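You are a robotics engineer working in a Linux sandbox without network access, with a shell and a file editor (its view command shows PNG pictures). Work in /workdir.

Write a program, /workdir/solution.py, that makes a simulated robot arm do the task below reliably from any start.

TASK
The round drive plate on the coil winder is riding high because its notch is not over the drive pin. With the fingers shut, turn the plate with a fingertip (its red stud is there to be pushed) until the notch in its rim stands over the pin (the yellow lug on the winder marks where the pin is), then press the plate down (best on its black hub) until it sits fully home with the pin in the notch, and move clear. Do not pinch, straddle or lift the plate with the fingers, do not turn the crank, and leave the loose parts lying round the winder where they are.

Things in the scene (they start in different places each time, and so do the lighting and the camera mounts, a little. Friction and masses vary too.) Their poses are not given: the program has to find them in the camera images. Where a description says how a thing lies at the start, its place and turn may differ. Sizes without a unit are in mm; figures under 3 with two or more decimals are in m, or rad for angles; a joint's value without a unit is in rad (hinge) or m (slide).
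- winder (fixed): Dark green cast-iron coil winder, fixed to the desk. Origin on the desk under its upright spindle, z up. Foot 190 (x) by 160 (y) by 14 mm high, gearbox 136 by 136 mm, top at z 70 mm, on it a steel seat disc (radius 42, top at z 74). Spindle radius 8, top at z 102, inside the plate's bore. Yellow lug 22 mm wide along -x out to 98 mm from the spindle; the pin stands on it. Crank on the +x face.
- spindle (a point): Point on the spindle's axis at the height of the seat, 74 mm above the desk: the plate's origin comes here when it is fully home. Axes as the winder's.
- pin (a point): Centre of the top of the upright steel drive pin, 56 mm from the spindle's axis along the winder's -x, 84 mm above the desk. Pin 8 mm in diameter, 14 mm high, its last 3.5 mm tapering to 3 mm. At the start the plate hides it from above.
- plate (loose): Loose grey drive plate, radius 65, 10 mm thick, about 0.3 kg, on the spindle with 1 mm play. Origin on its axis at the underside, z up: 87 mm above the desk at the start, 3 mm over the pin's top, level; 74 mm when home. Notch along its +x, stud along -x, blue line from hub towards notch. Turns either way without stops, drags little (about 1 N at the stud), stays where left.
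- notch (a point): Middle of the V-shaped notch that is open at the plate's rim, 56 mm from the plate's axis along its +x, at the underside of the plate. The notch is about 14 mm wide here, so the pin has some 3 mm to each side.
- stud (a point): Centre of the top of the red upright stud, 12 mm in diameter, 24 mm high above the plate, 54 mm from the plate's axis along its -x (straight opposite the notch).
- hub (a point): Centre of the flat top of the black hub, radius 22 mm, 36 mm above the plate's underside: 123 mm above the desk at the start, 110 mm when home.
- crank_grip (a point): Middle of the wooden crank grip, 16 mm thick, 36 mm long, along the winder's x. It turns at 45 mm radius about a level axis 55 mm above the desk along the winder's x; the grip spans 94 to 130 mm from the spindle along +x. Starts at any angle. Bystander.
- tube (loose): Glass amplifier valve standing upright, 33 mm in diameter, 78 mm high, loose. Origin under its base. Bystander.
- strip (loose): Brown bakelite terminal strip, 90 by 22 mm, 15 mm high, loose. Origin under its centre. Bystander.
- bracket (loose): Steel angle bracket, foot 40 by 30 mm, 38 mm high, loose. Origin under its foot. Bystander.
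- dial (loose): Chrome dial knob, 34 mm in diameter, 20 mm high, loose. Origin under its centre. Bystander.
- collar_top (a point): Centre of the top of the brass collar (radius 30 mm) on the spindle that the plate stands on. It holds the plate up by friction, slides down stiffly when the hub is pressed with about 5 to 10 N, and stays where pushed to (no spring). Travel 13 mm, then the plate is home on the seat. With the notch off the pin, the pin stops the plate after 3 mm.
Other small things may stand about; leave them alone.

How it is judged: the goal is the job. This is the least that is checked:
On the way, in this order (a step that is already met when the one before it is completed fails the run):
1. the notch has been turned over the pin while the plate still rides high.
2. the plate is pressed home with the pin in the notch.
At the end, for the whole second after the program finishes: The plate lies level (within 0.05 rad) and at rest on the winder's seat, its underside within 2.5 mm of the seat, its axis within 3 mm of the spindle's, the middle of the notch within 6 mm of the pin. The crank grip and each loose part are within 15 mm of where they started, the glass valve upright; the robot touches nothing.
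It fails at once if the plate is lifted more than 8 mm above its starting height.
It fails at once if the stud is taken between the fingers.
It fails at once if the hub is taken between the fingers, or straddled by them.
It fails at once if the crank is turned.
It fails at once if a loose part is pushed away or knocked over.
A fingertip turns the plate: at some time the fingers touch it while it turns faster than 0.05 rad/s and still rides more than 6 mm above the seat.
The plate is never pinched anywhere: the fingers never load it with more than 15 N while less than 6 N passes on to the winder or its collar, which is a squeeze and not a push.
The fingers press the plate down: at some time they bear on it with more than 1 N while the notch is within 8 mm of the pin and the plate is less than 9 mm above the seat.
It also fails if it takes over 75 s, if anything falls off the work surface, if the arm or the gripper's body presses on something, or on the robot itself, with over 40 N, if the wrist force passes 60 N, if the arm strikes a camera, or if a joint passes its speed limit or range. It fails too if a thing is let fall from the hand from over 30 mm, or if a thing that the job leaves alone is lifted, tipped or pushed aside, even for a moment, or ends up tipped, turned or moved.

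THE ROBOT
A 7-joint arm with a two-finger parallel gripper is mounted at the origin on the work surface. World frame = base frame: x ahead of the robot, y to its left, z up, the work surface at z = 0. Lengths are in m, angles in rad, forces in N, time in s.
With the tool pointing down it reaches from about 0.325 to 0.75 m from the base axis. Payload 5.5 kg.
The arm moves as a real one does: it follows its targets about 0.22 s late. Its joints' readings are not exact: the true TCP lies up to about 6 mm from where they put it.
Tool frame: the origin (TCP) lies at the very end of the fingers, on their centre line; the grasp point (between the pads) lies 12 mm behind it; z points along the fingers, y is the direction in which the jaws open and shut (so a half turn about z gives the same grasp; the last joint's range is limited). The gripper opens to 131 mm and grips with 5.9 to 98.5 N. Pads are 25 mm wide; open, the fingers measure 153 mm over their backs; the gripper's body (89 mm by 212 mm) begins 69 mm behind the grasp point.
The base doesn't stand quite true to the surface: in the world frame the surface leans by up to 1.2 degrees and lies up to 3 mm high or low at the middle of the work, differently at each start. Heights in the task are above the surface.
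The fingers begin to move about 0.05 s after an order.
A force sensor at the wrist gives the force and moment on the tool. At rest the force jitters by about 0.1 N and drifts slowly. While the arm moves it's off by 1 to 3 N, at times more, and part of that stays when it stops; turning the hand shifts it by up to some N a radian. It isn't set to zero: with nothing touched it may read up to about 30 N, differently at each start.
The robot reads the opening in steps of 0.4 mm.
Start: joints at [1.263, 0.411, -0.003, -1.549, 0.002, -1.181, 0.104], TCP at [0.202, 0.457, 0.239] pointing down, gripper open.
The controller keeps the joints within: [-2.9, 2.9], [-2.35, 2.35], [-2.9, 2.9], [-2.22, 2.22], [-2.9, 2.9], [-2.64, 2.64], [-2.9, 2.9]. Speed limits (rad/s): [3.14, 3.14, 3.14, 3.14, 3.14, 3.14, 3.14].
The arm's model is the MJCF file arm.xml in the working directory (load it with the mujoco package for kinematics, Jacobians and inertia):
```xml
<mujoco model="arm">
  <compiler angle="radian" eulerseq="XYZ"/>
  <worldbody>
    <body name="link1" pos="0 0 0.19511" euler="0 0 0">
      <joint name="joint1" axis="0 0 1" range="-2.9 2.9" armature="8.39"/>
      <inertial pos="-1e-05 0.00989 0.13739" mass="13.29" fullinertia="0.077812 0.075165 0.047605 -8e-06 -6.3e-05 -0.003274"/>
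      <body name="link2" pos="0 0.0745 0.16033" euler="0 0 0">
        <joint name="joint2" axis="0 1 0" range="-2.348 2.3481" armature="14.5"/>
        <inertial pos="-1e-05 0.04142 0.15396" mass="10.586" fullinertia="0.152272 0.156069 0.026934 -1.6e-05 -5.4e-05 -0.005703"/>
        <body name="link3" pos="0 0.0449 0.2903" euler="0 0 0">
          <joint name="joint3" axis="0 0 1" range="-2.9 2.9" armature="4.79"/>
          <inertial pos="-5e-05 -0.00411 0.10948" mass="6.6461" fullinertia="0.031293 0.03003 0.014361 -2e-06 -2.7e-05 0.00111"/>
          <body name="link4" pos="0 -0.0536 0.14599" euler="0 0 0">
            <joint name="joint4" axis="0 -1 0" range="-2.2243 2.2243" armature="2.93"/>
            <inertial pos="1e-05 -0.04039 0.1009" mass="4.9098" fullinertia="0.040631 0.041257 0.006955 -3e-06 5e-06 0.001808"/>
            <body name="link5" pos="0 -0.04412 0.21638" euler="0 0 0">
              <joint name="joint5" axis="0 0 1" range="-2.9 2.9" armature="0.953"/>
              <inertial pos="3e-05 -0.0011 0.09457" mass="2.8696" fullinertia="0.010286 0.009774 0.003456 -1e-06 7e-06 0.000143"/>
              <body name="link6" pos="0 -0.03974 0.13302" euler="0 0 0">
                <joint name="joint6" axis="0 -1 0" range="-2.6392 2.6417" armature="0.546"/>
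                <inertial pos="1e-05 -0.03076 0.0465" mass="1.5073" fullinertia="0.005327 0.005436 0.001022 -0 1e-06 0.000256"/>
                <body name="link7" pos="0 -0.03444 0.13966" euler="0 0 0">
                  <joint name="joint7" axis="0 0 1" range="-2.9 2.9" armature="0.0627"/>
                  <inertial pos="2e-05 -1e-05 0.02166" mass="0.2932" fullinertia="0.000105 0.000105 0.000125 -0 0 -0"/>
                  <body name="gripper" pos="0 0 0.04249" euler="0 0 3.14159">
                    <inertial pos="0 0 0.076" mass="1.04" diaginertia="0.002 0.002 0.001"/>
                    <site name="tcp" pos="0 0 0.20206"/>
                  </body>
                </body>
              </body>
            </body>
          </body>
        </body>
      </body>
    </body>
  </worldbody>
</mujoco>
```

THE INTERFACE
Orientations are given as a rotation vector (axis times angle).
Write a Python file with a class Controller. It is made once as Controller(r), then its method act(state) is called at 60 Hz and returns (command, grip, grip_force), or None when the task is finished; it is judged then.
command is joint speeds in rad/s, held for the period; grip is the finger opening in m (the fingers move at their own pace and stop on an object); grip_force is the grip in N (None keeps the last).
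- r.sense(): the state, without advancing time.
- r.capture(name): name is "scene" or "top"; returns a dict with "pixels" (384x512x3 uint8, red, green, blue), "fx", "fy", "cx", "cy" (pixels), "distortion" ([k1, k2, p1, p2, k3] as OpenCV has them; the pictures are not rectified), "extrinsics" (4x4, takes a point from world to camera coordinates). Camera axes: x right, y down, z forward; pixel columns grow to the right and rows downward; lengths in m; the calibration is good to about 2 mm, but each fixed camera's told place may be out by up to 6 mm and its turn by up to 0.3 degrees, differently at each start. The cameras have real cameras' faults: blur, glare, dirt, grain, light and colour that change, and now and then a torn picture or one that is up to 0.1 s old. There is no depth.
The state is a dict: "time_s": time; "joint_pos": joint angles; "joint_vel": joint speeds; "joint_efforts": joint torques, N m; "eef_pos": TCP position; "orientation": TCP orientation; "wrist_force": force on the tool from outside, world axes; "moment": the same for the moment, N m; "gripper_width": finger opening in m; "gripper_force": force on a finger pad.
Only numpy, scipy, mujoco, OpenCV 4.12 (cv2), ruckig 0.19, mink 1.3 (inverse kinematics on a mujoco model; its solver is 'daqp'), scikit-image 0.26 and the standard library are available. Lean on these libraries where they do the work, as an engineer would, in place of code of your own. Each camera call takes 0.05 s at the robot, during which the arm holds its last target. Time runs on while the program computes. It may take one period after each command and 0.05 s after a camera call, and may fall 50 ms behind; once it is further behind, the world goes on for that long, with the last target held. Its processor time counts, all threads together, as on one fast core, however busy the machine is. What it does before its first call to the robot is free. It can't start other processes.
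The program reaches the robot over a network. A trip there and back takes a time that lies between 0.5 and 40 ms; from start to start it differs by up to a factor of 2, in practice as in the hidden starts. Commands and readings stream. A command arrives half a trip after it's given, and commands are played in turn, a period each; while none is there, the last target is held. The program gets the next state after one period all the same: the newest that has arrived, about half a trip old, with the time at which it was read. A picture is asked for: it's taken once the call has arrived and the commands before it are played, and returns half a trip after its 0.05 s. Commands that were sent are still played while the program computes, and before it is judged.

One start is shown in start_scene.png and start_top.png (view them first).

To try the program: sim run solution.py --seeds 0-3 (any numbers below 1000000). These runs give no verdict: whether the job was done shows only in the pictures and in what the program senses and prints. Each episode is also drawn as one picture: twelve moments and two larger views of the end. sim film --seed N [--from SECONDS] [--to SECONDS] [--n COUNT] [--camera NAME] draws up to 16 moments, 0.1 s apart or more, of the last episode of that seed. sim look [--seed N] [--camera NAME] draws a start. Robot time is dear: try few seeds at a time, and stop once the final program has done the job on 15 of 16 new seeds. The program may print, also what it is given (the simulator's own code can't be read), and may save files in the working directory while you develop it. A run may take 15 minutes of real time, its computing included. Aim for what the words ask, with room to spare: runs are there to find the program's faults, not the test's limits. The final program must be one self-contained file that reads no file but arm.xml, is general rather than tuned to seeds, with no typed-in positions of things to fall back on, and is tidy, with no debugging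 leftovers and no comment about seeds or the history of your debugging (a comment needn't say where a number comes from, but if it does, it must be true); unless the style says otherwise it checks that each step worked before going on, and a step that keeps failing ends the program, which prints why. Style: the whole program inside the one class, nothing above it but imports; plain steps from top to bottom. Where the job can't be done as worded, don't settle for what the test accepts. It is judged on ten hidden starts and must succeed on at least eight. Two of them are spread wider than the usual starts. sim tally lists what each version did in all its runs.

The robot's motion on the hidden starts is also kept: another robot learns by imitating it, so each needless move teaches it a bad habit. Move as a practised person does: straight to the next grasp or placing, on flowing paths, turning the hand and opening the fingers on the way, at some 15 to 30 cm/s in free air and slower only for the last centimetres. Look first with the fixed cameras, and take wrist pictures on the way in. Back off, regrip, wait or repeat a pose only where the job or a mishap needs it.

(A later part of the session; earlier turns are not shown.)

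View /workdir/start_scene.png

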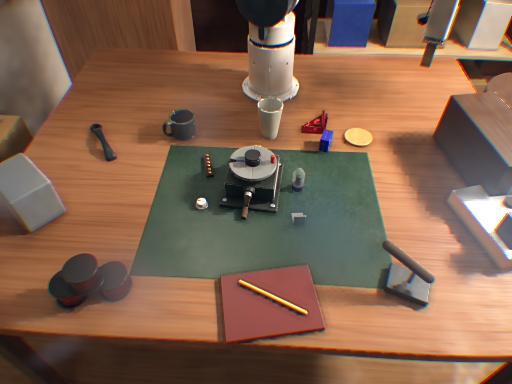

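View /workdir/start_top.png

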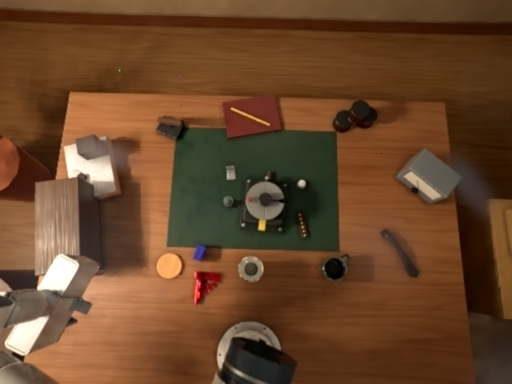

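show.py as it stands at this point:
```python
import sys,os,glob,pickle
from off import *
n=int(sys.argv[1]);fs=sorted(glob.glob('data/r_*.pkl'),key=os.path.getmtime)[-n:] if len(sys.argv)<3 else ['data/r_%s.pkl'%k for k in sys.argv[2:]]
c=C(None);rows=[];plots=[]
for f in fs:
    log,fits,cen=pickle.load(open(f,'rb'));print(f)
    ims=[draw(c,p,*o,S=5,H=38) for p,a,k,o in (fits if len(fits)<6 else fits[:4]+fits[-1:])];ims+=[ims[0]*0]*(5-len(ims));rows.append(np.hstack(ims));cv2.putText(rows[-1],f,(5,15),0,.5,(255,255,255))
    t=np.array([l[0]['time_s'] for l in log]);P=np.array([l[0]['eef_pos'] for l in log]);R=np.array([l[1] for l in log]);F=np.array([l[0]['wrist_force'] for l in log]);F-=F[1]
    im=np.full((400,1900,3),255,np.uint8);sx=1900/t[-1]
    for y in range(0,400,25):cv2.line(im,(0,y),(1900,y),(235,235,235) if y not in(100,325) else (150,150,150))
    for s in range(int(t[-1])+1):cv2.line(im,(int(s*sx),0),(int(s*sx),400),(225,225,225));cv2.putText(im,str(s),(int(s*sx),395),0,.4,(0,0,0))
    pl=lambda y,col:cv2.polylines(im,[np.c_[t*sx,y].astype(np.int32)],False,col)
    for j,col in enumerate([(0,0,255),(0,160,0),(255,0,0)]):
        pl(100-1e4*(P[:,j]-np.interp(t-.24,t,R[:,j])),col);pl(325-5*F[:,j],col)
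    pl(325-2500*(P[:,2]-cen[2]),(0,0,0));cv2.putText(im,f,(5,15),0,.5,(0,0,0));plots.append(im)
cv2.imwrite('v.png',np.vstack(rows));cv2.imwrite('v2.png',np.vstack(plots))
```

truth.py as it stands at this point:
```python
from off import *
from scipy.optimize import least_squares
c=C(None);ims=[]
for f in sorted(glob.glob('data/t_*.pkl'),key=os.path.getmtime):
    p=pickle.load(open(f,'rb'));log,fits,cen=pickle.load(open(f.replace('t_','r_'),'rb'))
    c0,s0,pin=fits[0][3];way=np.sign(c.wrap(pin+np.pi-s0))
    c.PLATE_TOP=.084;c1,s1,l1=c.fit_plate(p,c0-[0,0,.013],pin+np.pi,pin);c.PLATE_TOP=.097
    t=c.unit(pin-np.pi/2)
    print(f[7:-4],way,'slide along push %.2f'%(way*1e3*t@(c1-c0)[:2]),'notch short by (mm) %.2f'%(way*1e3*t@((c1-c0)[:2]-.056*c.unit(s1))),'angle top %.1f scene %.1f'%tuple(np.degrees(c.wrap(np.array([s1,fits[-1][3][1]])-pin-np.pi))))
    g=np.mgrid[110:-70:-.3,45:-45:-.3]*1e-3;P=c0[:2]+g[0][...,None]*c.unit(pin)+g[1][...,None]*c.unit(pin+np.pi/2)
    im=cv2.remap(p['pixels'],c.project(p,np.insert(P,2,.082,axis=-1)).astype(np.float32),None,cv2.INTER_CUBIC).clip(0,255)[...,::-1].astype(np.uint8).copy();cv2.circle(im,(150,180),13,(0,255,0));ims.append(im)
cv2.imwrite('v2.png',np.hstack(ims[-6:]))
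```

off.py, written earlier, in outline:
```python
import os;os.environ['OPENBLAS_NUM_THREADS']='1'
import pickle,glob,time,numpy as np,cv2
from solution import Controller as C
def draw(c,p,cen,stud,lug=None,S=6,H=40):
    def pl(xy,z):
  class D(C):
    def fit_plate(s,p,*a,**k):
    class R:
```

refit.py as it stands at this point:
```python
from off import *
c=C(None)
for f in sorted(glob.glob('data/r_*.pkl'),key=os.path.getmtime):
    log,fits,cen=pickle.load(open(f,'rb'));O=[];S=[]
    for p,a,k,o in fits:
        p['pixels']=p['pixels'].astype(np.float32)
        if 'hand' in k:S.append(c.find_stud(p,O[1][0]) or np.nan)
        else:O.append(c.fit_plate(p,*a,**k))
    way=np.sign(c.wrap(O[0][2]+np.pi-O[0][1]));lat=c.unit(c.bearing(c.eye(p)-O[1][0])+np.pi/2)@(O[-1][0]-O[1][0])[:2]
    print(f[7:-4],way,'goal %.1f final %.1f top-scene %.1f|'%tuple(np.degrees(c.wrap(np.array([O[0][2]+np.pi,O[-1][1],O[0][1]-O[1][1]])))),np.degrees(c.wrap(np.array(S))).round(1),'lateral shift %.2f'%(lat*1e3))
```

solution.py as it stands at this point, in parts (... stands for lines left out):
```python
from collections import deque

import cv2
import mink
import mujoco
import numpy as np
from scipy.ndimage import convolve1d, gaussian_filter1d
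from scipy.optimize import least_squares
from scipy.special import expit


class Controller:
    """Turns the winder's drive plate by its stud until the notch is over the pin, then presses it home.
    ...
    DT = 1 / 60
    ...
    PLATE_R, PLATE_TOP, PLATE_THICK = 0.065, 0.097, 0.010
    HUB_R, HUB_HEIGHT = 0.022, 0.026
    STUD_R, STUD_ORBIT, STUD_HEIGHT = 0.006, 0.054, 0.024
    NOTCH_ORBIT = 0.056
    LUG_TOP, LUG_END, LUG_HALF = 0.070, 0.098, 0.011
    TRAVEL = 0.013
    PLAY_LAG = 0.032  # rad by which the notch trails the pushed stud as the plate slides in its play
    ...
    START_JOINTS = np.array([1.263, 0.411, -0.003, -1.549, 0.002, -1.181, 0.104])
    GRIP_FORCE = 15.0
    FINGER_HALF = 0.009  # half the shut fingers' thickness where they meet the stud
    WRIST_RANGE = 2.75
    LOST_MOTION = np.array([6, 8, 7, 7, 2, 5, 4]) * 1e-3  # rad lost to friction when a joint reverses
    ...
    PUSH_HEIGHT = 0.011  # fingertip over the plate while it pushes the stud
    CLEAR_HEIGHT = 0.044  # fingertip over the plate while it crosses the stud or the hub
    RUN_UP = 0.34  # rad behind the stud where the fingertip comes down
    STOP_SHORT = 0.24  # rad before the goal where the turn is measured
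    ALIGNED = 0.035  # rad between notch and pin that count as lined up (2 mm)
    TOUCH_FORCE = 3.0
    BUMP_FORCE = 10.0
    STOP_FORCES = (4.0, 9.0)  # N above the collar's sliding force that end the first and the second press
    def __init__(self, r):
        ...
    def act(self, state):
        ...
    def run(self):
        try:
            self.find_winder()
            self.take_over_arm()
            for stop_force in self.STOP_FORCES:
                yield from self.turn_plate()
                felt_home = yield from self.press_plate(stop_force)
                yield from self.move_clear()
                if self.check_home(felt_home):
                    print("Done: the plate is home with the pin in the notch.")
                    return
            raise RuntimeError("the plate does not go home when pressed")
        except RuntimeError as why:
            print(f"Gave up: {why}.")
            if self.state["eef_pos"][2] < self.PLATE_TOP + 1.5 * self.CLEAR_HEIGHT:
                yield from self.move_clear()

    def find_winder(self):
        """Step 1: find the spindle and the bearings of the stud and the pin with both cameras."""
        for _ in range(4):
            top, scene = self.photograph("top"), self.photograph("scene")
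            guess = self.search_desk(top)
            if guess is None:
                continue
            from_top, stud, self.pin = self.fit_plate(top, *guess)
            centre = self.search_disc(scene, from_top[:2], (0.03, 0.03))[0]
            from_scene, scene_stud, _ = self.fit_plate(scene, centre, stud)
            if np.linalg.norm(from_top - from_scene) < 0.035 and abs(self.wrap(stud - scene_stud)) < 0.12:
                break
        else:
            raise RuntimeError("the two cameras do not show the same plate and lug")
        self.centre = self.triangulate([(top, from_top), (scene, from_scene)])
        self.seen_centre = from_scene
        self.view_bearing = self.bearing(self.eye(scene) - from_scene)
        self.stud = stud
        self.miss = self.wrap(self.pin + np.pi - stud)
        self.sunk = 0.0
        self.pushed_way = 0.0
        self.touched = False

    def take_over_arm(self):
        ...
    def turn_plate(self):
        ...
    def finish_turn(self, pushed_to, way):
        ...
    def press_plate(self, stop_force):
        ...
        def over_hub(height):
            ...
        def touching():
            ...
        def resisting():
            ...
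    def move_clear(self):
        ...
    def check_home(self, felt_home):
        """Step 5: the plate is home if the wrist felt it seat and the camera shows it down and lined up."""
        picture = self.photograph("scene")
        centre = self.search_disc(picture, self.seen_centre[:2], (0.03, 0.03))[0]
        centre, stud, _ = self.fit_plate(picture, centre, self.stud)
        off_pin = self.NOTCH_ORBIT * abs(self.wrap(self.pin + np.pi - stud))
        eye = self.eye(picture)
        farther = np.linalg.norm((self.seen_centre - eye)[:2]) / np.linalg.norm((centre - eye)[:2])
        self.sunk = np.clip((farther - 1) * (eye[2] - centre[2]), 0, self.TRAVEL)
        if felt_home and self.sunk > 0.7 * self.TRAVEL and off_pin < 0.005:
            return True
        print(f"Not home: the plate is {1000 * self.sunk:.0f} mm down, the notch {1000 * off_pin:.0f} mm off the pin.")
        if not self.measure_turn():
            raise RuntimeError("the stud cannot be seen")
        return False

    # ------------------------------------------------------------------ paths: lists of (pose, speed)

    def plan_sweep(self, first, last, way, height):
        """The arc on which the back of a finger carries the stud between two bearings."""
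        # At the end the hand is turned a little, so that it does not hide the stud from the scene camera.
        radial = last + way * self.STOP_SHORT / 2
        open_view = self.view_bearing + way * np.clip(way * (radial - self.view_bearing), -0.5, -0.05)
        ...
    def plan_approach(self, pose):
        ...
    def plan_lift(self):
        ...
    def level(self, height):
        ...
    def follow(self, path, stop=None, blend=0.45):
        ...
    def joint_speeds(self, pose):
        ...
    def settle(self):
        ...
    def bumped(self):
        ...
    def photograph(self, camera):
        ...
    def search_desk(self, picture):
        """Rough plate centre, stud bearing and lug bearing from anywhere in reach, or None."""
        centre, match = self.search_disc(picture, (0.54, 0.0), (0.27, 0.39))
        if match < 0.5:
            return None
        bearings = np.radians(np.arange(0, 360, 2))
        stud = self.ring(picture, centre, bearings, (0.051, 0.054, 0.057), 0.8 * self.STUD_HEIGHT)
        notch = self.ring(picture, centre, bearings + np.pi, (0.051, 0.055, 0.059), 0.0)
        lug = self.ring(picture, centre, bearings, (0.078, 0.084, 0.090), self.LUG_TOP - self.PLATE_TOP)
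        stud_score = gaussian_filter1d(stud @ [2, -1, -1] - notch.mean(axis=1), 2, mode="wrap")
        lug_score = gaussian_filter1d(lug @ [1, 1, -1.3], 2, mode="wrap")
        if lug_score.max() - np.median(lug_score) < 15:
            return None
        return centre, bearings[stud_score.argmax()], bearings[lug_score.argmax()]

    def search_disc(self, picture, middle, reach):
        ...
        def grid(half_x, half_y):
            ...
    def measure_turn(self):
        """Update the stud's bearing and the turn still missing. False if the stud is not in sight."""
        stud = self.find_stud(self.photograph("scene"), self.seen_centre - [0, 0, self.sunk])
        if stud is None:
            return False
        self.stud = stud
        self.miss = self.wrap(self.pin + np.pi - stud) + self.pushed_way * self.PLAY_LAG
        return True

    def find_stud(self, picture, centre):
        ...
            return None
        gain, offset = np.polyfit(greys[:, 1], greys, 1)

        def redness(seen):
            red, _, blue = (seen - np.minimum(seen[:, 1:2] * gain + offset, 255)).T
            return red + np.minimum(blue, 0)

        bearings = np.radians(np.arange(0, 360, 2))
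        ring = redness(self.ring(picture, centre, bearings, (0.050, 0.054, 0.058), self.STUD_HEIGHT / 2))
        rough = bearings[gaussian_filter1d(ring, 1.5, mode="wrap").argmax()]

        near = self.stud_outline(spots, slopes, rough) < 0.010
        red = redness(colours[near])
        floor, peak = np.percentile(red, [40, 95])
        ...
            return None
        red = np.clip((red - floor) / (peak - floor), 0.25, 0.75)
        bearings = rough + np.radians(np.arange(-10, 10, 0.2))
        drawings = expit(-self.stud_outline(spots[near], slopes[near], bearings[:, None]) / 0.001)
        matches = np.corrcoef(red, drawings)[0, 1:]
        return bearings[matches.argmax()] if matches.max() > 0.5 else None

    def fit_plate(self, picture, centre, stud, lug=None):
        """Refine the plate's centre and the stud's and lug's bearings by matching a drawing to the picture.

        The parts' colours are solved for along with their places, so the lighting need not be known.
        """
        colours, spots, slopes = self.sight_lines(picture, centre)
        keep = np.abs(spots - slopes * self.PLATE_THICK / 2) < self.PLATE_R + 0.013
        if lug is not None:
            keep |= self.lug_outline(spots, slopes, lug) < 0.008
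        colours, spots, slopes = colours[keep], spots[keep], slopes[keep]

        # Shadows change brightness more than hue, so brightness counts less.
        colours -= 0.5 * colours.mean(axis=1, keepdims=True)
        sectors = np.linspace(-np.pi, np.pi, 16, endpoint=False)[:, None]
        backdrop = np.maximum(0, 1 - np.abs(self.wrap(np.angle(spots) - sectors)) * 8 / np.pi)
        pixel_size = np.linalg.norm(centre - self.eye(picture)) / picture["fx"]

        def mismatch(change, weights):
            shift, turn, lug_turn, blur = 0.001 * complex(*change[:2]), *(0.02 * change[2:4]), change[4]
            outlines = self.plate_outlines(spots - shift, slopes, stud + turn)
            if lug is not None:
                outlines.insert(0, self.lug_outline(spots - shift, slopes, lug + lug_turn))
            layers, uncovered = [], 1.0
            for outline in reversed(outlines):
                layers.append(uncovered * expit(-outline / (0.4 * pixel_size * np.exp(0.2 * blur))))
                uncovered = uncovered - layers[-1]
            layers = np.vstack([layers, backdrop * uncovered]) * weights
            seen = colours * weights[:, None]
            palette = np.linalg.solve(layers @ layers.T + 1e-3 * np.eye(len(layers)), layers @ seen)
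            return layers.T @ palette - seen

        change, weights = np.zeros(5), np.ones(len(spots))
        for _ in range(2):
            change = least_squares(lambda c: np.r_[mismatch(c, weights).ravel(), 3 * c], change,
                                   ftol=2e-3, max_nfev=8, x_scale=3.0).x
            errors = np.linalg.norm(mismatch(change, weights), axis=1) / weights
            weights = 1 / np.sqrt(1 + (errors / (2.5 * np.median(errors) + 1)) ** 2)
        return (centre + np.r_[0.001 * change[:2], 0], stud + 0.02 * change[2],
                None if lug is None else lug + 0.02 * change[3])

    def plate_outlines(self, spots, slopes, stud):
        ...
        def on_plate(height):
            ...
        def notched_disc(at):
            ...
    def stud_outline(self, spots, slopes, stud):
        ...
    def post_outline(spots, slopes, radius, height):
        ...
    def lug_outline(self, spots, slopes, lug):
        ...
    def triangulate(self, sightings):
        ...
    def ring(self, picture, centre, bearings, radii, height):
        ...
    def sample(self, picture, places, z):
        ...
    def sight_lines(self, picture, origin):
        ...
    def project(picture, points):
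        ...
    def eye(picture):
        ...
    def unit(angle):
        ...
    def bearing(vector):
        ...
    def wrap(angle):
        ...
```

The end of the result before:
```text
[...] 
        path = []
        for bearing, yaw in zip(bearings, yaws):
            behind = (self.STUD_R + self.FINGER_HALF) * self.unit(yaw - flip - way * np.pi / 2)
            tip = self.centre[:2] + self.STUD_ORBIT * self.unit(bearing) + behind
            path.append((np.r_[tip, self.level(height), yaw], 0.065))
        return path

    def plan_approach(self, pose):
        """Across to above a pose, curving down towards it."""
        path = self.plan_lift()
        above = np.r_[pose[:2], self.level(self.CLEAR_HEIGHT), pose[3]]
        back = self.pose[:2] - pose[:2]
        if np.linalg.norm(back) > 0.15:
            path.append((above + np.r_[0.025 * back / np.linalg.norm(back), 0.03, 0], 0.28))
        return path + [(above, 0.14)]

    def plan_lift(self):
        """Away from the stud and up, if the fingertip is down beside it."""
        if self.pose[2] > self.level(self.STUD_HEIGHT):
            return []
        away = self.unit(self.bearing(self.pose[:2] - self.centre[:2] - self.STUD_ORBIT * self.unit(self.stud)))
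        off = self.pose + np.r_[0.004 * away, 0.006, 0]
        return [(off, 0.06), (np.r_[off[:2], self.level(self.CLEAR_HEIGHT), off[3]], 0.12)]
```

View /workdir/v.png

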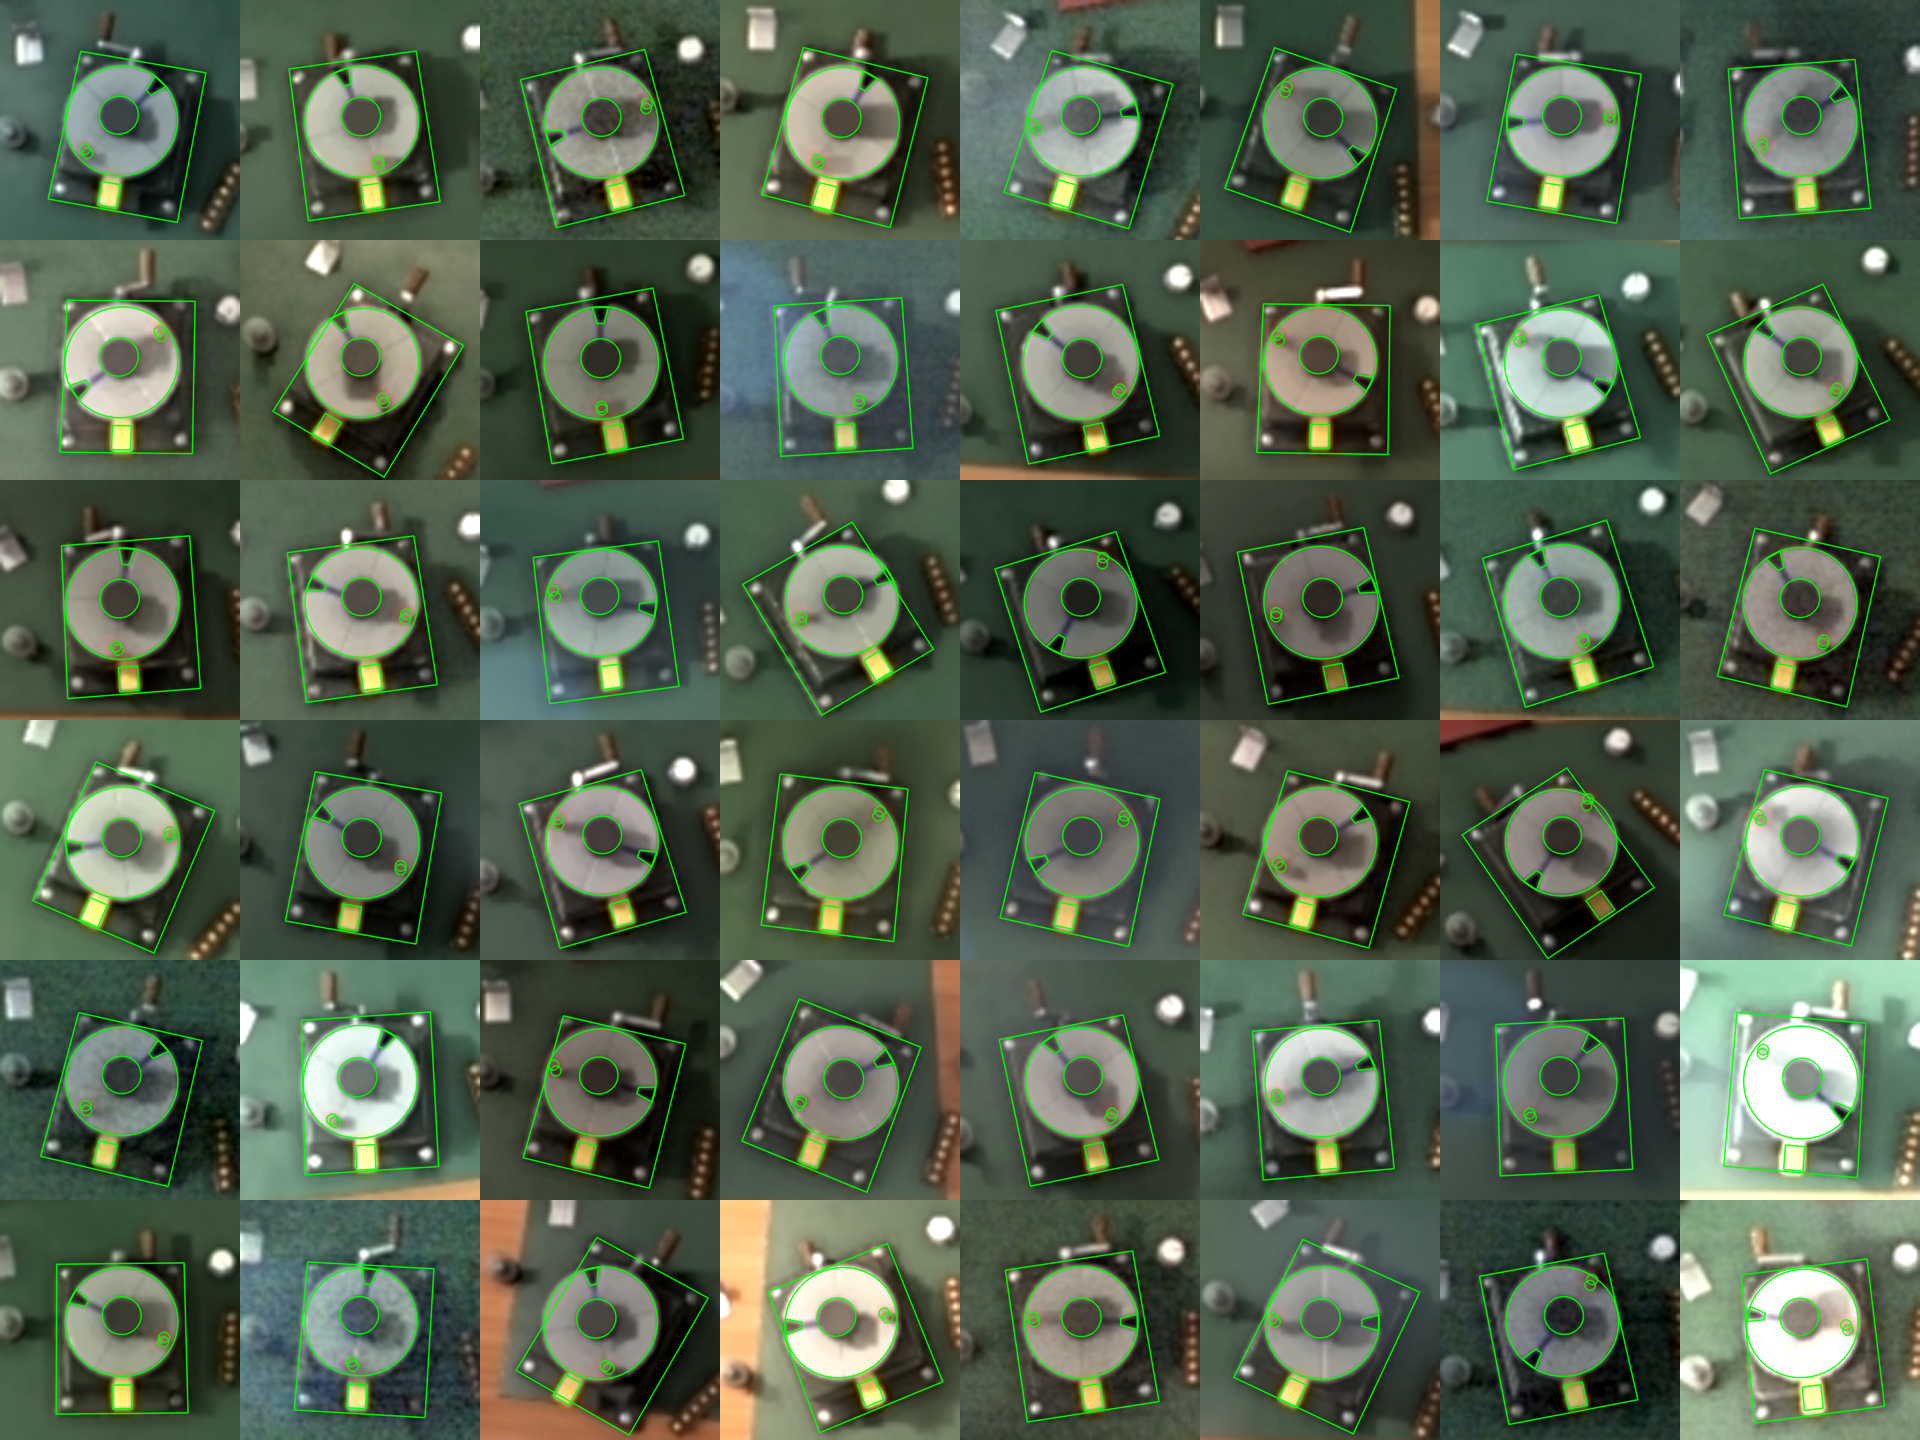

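```bash
cd /workdir; python3 - <<'E'
import re
s=open('solution.py').read()
def rep(a,b):
    global s
    assert s.count(a)==1,a
    s=s.replace(a,b)
rep('                    print("Done: the plate is home with the pin in the notch.")\n','')
i=s.index("        if felt_home and self.sunk");j=s.index("    # ------------------------------------------------------------------ paths")
s=s[:i]+'''        home = felt_home and self.sunk > 0.7 * self.TRAVEL and off_pin < 0.005
        print("Home:" if home else "Not home:",
              f"the plate is {1000 * self.sunk:.1f} mm down, the notch {1000 * off_pin:.1f} mm from the pin.")
        if not home and not self.measure_turn():
            raise RuntimeError("the stud cannot be seen")
        return home

'''+s[j:]
s=re.sub(r'\bleft\b','to_go',s)
rep("        self.centre = self.triangulate([(top, from_top), (scene, from_scene)])\n        self.seen_centre = from_scene\n","        self.centre = self.triangulate([(top, from_top), (scene, from_scene)])  # where the arm aims\n        self.seen_centre = from_scene  # where the scene camera has it\n")
rep("self.miss = self.wrap(self.pin + np.pi - stud)\n","self.miss = self.wrap(self.pin + np.pi - stud)  # the turn still to be made\n")
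open('solution.py','w').write(s)
E
sim run solution.py --seeds 5000-5007 | grep -v drawn
```

```text
seed 5000: ran (13.72 s, 0.05 s of it while the program computed)
  peaks (forces smoothed over 0.04 s; joint_speed as a share of its limit): {'wrist_N': 17.2, 'joint_speed': 0.26}
  printed:
    The fingertip lost the stud; coming in again.
    Home: the plate is 11.1 mm down, the notch 2.4 mm from the pin.
seed 5001: ran (13.9 s, 0.06 s of it while the program computed)
  peaks (forces smoothed over 0.04 s; joint_speed as a share of its limit): {'wrist_N': 15.96, 'joint_speed': 0.53}
  printed:
    Home: the plate is 13.0 mm down, the notch 4.9 mm from the pin.
seed 5002: ran (14.32 s, 0.06 s of it while the program computed)
  peaks (forces smoothed over 0.04 s; joint_speed as a share of its limit): {'wrist_N': 13.1, 'joint_speed': 0.49}
  printed:
    Home: the plate is 11.8 mm down, the notch 1.9 mm from the pin.
seed 5003: ran (15.2 s, 0.06 s of it while the program computed)
  peaks (forces smoothed over 0.04 s; joint_speed as a share of its limit): {'wrist_N': 12.87, 'joint_speed': 0.41}
  printed:
    Home: the plate is 12.1 mm down, the notch 0.4 mm from the pin.
seed 5004: ran (14.64 s, 0.05 s of it while the program computed)
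  peaks (forces smoothed over 0.04 s; joint_speed as a share of its limit): {'wrist_N': 15.01, 'joint_speed': 0.53}
  printed:
    Home: the plate is 13.0 mm down, the notch 2.9 mm from the pin.
seed 5005: ran (12.78 s, 0.05 s of it while the program computed)
  peaks (forces smoothed over 0.04 s; joint_speed as a share of its limit): {'wrist_N': 16.36, 'joint_speed': 0.38}
  printed:
    Home: the plate is 11.7 mm down, the notch 3.7 mm from the pin.
seed 5006: ran (14.52 s, 0.06 s of it while the program computed)
  peaks (forces smoothed over 0.04 s; joint_speed as a share of its limit): {'wrist_N': 16.13, 'joint_speed': 0.58}
  printed:
    Home: the plate is 13.0 mm down, the notch 2.8 mm from the pin.
seed 5007: ran (13.78 s)
  peaks (forces smoothed over 0.04 s; joint_speed as a share of its limit): {'wrist_N': 13.46, 'joint_speed': 0.38}
  printed:
    Home: the plate is 12.4 mm down, the notch 1.7 mm from the pin.
8 run
```

```bash
cd /workdir; cat solution.py tail.txt tail2.txt > dev.py; sim run dev.py --seeds 5000-5001 | grep -v drawn; sim run dev.py --seeds 5005 | grep -v drawn; python3 show.py 3; cp v2.png v3.png; python3 truth.py | tail -3; python3 refit.py | tail -3
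```

View /workdir/v.png

View /workdir/v2.png

View /workdir/v3.png

```text
seed 5000: ran (16.44 s)
  peaks (forces smoothed over 0.04 s; joint_speed as a share of its limit): {'wrist_N': 17.36, 'joint_speed': 0.26}
  printed:
    centre [ 0.4763 -0.0685  0.0971] scene-top [-0.7 -4.4  0. ] pin 152.2 stud 36.4 miss -64.2
    t 4.8 stud -12.0 miss -15.83
    t 6.2 None
    The fingertip lost the stud; coming in again.
    t 7.8 stud -28.2 miss 0.37
    press True z err -0.2 centre moved [0. 0. 0.]
    Home: the plate is 11.1 mm down, the notch 1.7 mm from the pin.
    sunk 11.1 final miss 1.70
    key -0.0514
seed 5001: ran (16.24 s)
  peaks (forces smoothed over 0.04 s; joint_speed as a share of its limit): {'wrist_N': 15.94, 'joint_speed': 0.53}
  printed:
    centre [0.5147 0.1273 0.0968] scene-top [ 2.4 -4.9  0. ] pin 184.0 stud 130.0 miss -126.1
    t 5.9 stud 21.2 miss -17.21
    t 7.4 stud 1.2 miss 2.79
    press True z err 3.0 centre moved [-0.  -2.4  0. ]
    Home: the plate is 13.0 mm down, the notch 4.9 mm from the pin.
    sunk 13.0 final miss 5.06
    key 0.0022
2 run
seed 5005: ran (15.29 s)
  peaks (forces smoothed over 0.04 s; joint_speed as a share of its limit): {'wrist_N': 16.17, 'joint_speed': 0.38}
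  printed:
    centre [ 0.519  -0.0103  0.0975] scene-top [-3.9 -4.2  0. ] pin 184.1 stud 77.8 miss -73.8
    t 5.0 stud 19.4 miss -15.35
    t 6.4 stud 1.6 miss 2.45
    press True z err 1.6 centre moved [ 0.  -0.9  0. ]
    Home: the plate is 11.6 mm down, the notch 2.9 mm from the pin.
    sunk 11.6 final miss 2.92
    key -0.0456
1 run
data/r_0.0022.pkl
data/r_-0.0514.pkl
data/r_-0.0456.pkl
0.0022 -1.0 slide along push 0.92 notch short by (mm) -3.23 angle top -4.3 scene -5.1
-0.0514 -1.0 slide along push 1.11 notch short by (mm) -0.50 angle top -1.7 scene -1.7
-0.0456 -1.0 slide along push 0.69 notch short by (mm) -0.67 angle top -1.4 scene -2.9
0.0022 -1.0 goal 4.0 final -1.1 top-scene -0.1| [21.2  1.2] lateral shift -0.32
-0.0514 -1.0 goal -27.8 final -29.5 top-scene -0.1| [-12.    nan -28.2] lateral shift 1.24
-0.0456 -1.0 goal 4.1 final 1.1 top-scene 2.2| [19.4  1.6] lateral shift -0.65
```

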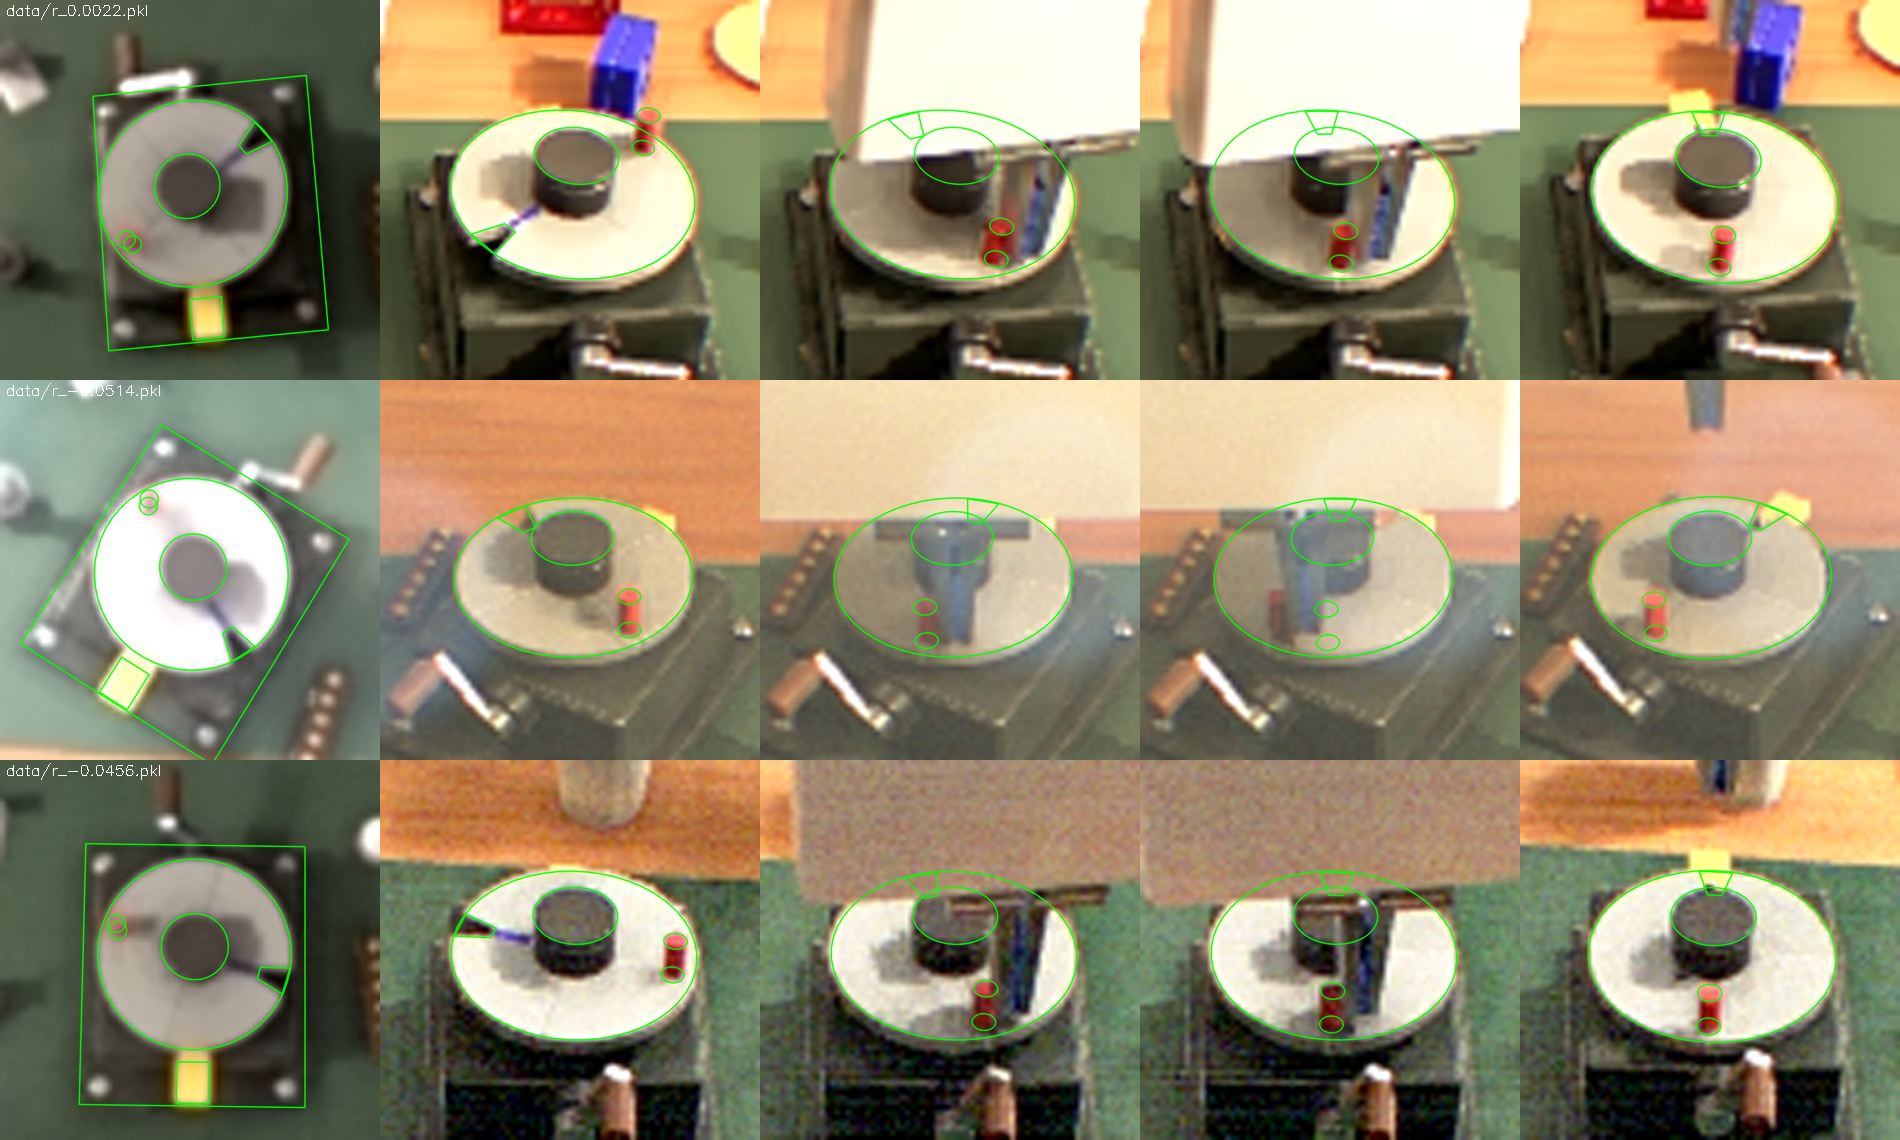

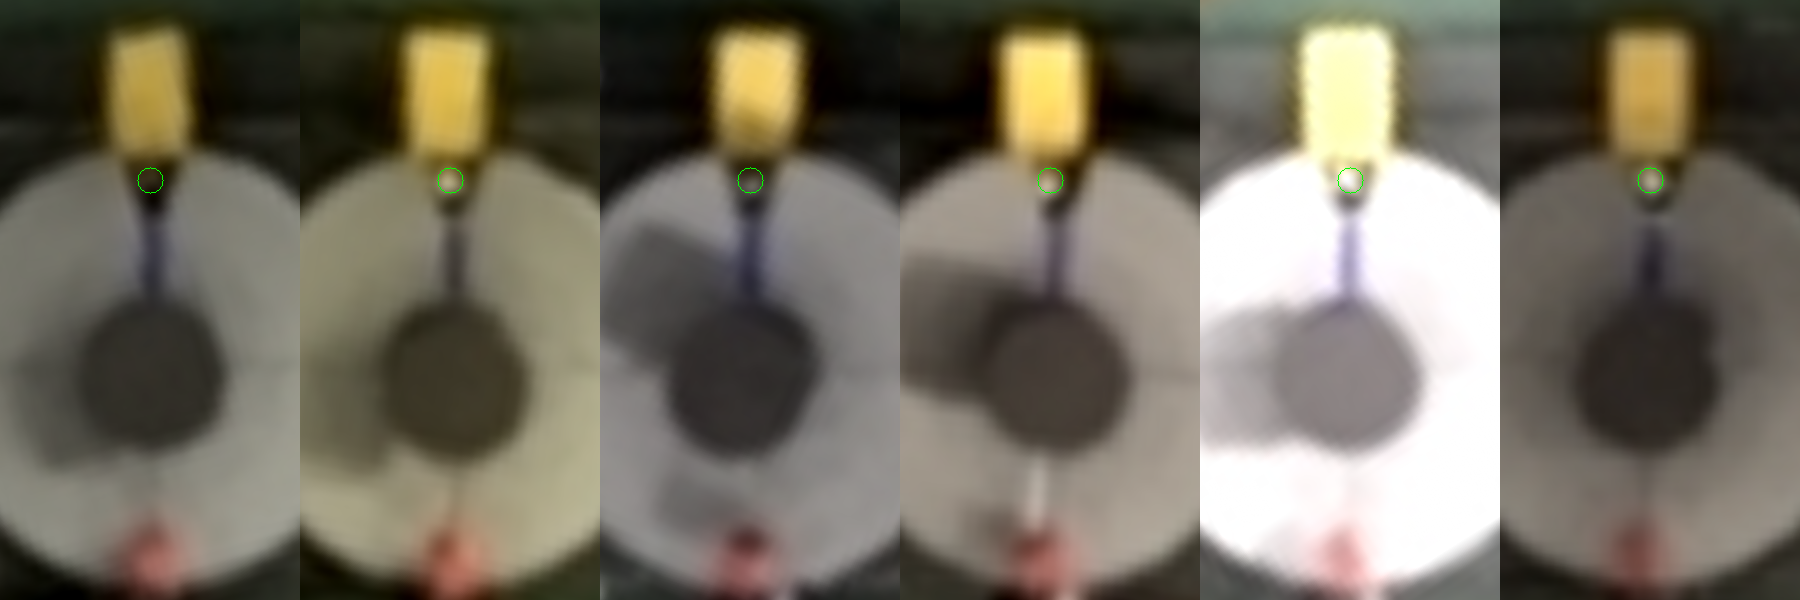

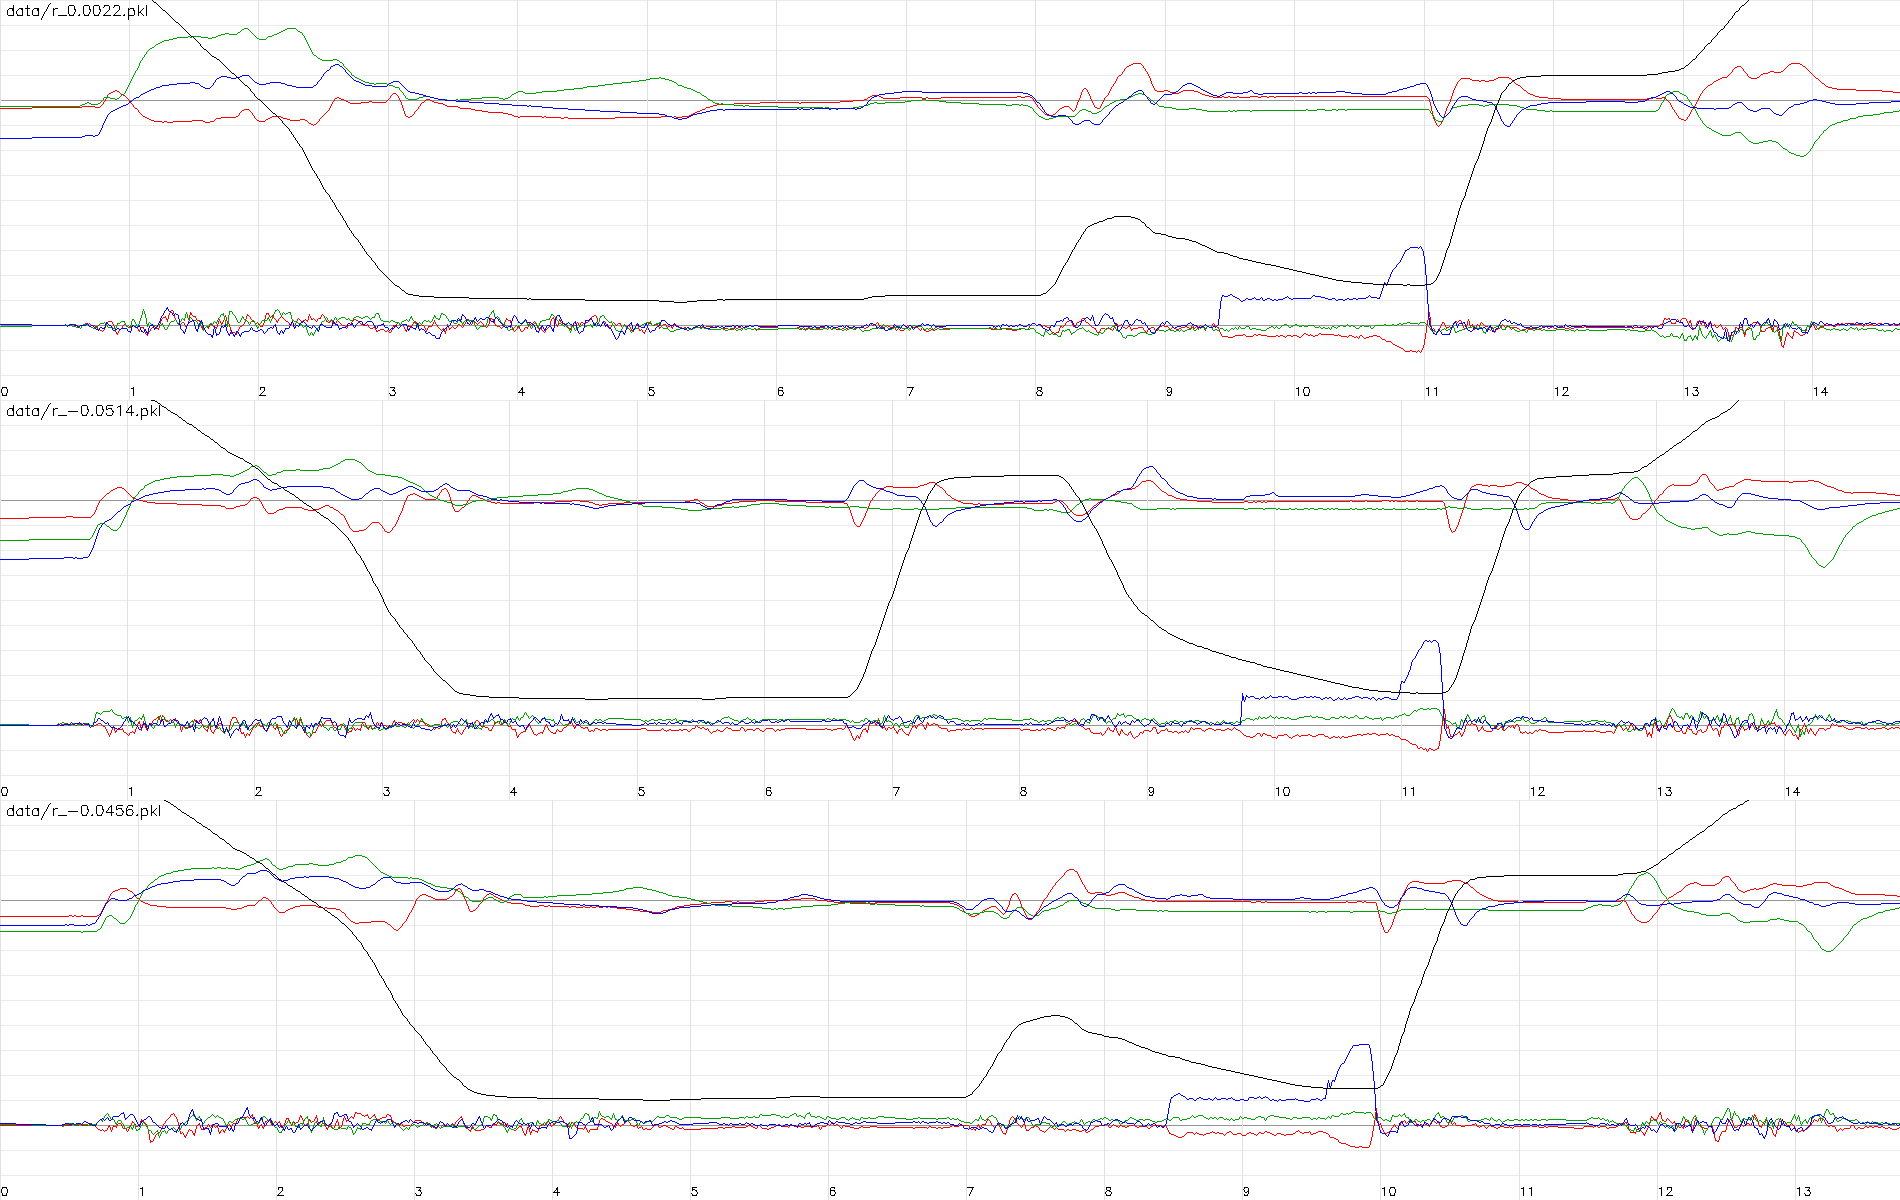

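```bash
cd /workdir; cp solution.py old2.py; python3 - <<'E'
s=open('solution.py').read()
def rep(a,b):
    global s
    assert s.count(a)==1,a
    s=s.replace(a,b)
def block(a,b,new):
    global s
    i=s.index(a);j=s.index(b,i);s=s[:i]+new+s[j:]
block("        bearings = np.radians(np.arange(0, 360, 2))\n        ring","    def fit_plate",'''        def best_match(rough):
            near = self.stud_outline(spots, slopes, rough) < 0.010
            red = redness(colours[near])
            floor, peak = np.percentile(red, [40, 95])
            if peak - floor < 6:
                return 0.0, rough
            # Only strong red counts: the finger's back shows a fainter mirror image of the stud.
            red = np.clip((red - floor) / (peak - floor), *self.CL)
            trials = rough + np.radians(np.arange(-10, 10, 0.2))
            drawings = expit(-self.stud_outline(spots[near], slopes[near], trials[:, None]) / 0.001)
            matches = np.corrcoef(red, drawings)[0, 1:]
            return matches.max(), trials[matches.argmax()]

        # Of the reddest places on the stud's circle, take the one that is shaped most like the stud.
        bearings = np.radians(np.arange(0, 360, 2))
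        ring = redness(self.ring(picture, centre, bearings, (0.050, 0.054, 0.058), self.STUD_HEIGHT / 2))
        ring = gaussian_filter1d(ring, 2, mode="wrap")
        peaks = np.flatnonzero(ring == maximum_filter1d(ring, 21, mode="wrap"))
        match, stud = max(best_match(bearings[i]) for i in peaks[np.argsort(ring[peaks])[-3:]])
        return stud if match > 0.5 else None

''')
rep("convolve1d, gaussian_filter1d","convolve1d, gaussian_filter1d, maximum_filter1d")
rep("        off_pin = self.NOTCH_ORBIT * abs(self.wrap(self.pin + np.pi - stud))\n        eye","\n        # The plate is still on the spindle, so it lies farther along its sight line, and so lower.\n        eye")
rep("        home = felt_home",'''        notch = (eye + farther * (centre - eye) - self.seen_centre)[:2] - self.NOTCH_ORBIT * self.unit(stud)
        off_pin = np.linalg.norm(notch - self.NOTCH_ORBIT * self.unit(self.pin))
        home = felt_home''')
open('solution.py','w').write(s)
E
cat > cmp.py <<'E'
from off import *
import old2
o2=old2.Controller(None);c=C(None);D=[]
for f in sorted(glob.glob('data/r_*.pkl'),key=os.path.getmtime):
    log,fits,cen=pickle.load(open(f,'rb'))
    for x in fits:x[0]['pixels']=x[0]['pixels'].astype(np.float32)
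    c0=fits[1][3][0];ref=o2.find_stud(fits[-1][0],c0-[0,0,.013]);p,a,k,_=[x for x in fits if 'hand' in x[2] and x[2]['hand'][2]<.13][-1]
    way=-np.sign(c.wrap(c.bearing(k['hand'][:2]-cen[:2])-ref));D.append((p,a[0],ref,way))
np.set_printoptions(precision=1)
for CL in[(.25,.75),(.4,.8),(.5,.85),(.5,1),(.6,.9),(.6,1.1)]:
    c.CL=CL;t=time.time();e=np.array([w*np.degrees(c.wrap((c.find_stud(p,o) or np.nan)-r)) for p,o,r,w in D]);print(CL,e,'mean %.2f sd %.2f'%(e.mean(),e.std()),round((time.time()-t)/len(D),3))
E
python3 cmp.py
```

```text
(0.25, 0.75) [ 0.  -0.4  2.4  1.  -0.4 -0.2 -0.   0.   1.2 -0.6  0.6  0.2  1.6  0.8 -0.2 -0.2 -0.4 -1.   2.4 -0.2] mean 0.33 sd 0.93 0.003
(0.4, 0.8) [ 0.  -0.2  2.4  1.  -0.4 -0.4 -0.2  0.2  1.4 -0.4  0.6  0.2  1.6  0.8 -0.  -0.2  0.  -0.8  2.4 -0.2] mean 0.39 sd 0.90 0.003
(0.5, 0.85) [ 0.  -0.2  2.4  1.  -0.2 -0.4 -0.   0.2  1.4 -0.2  0.6  0.   1.4  0.8 -0.  -0.4  0.2 -0.8  2.4 -0.2] mean 0.40 sd 0.88 0.003
(0.5, 1) [ 0.  -0.2  2.4  1.  -0.4 -0.2 -0.   0.4  1.4 -0.2  0.6  0.   1.4  0.8 -0.  -0.6  0.2 -0.6  2.4 -0.2] mean 0.41 sd 0.88 0.003
(0.6, 0.9) [ 0.  -0.   2.4  1.  -0.6 -0.2  0.4  0.6  1.4 -0.   0.4  0.   1.4  1.  -0.  -0.6  0.4 -0.6  2.2 -0.2] mean 0.45 sd 0.85 0.003
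(0.6, 1.1) [ 0.  -0.   2.4  1.2 -0.8 -0.2  0.2  0.6  1.2 -0.2  0.4  0.   1.6  1.  -0.  -0.8  0.6 -0.6  2.4 -0.4] mean 0.43 sd 0.92 0.003
```

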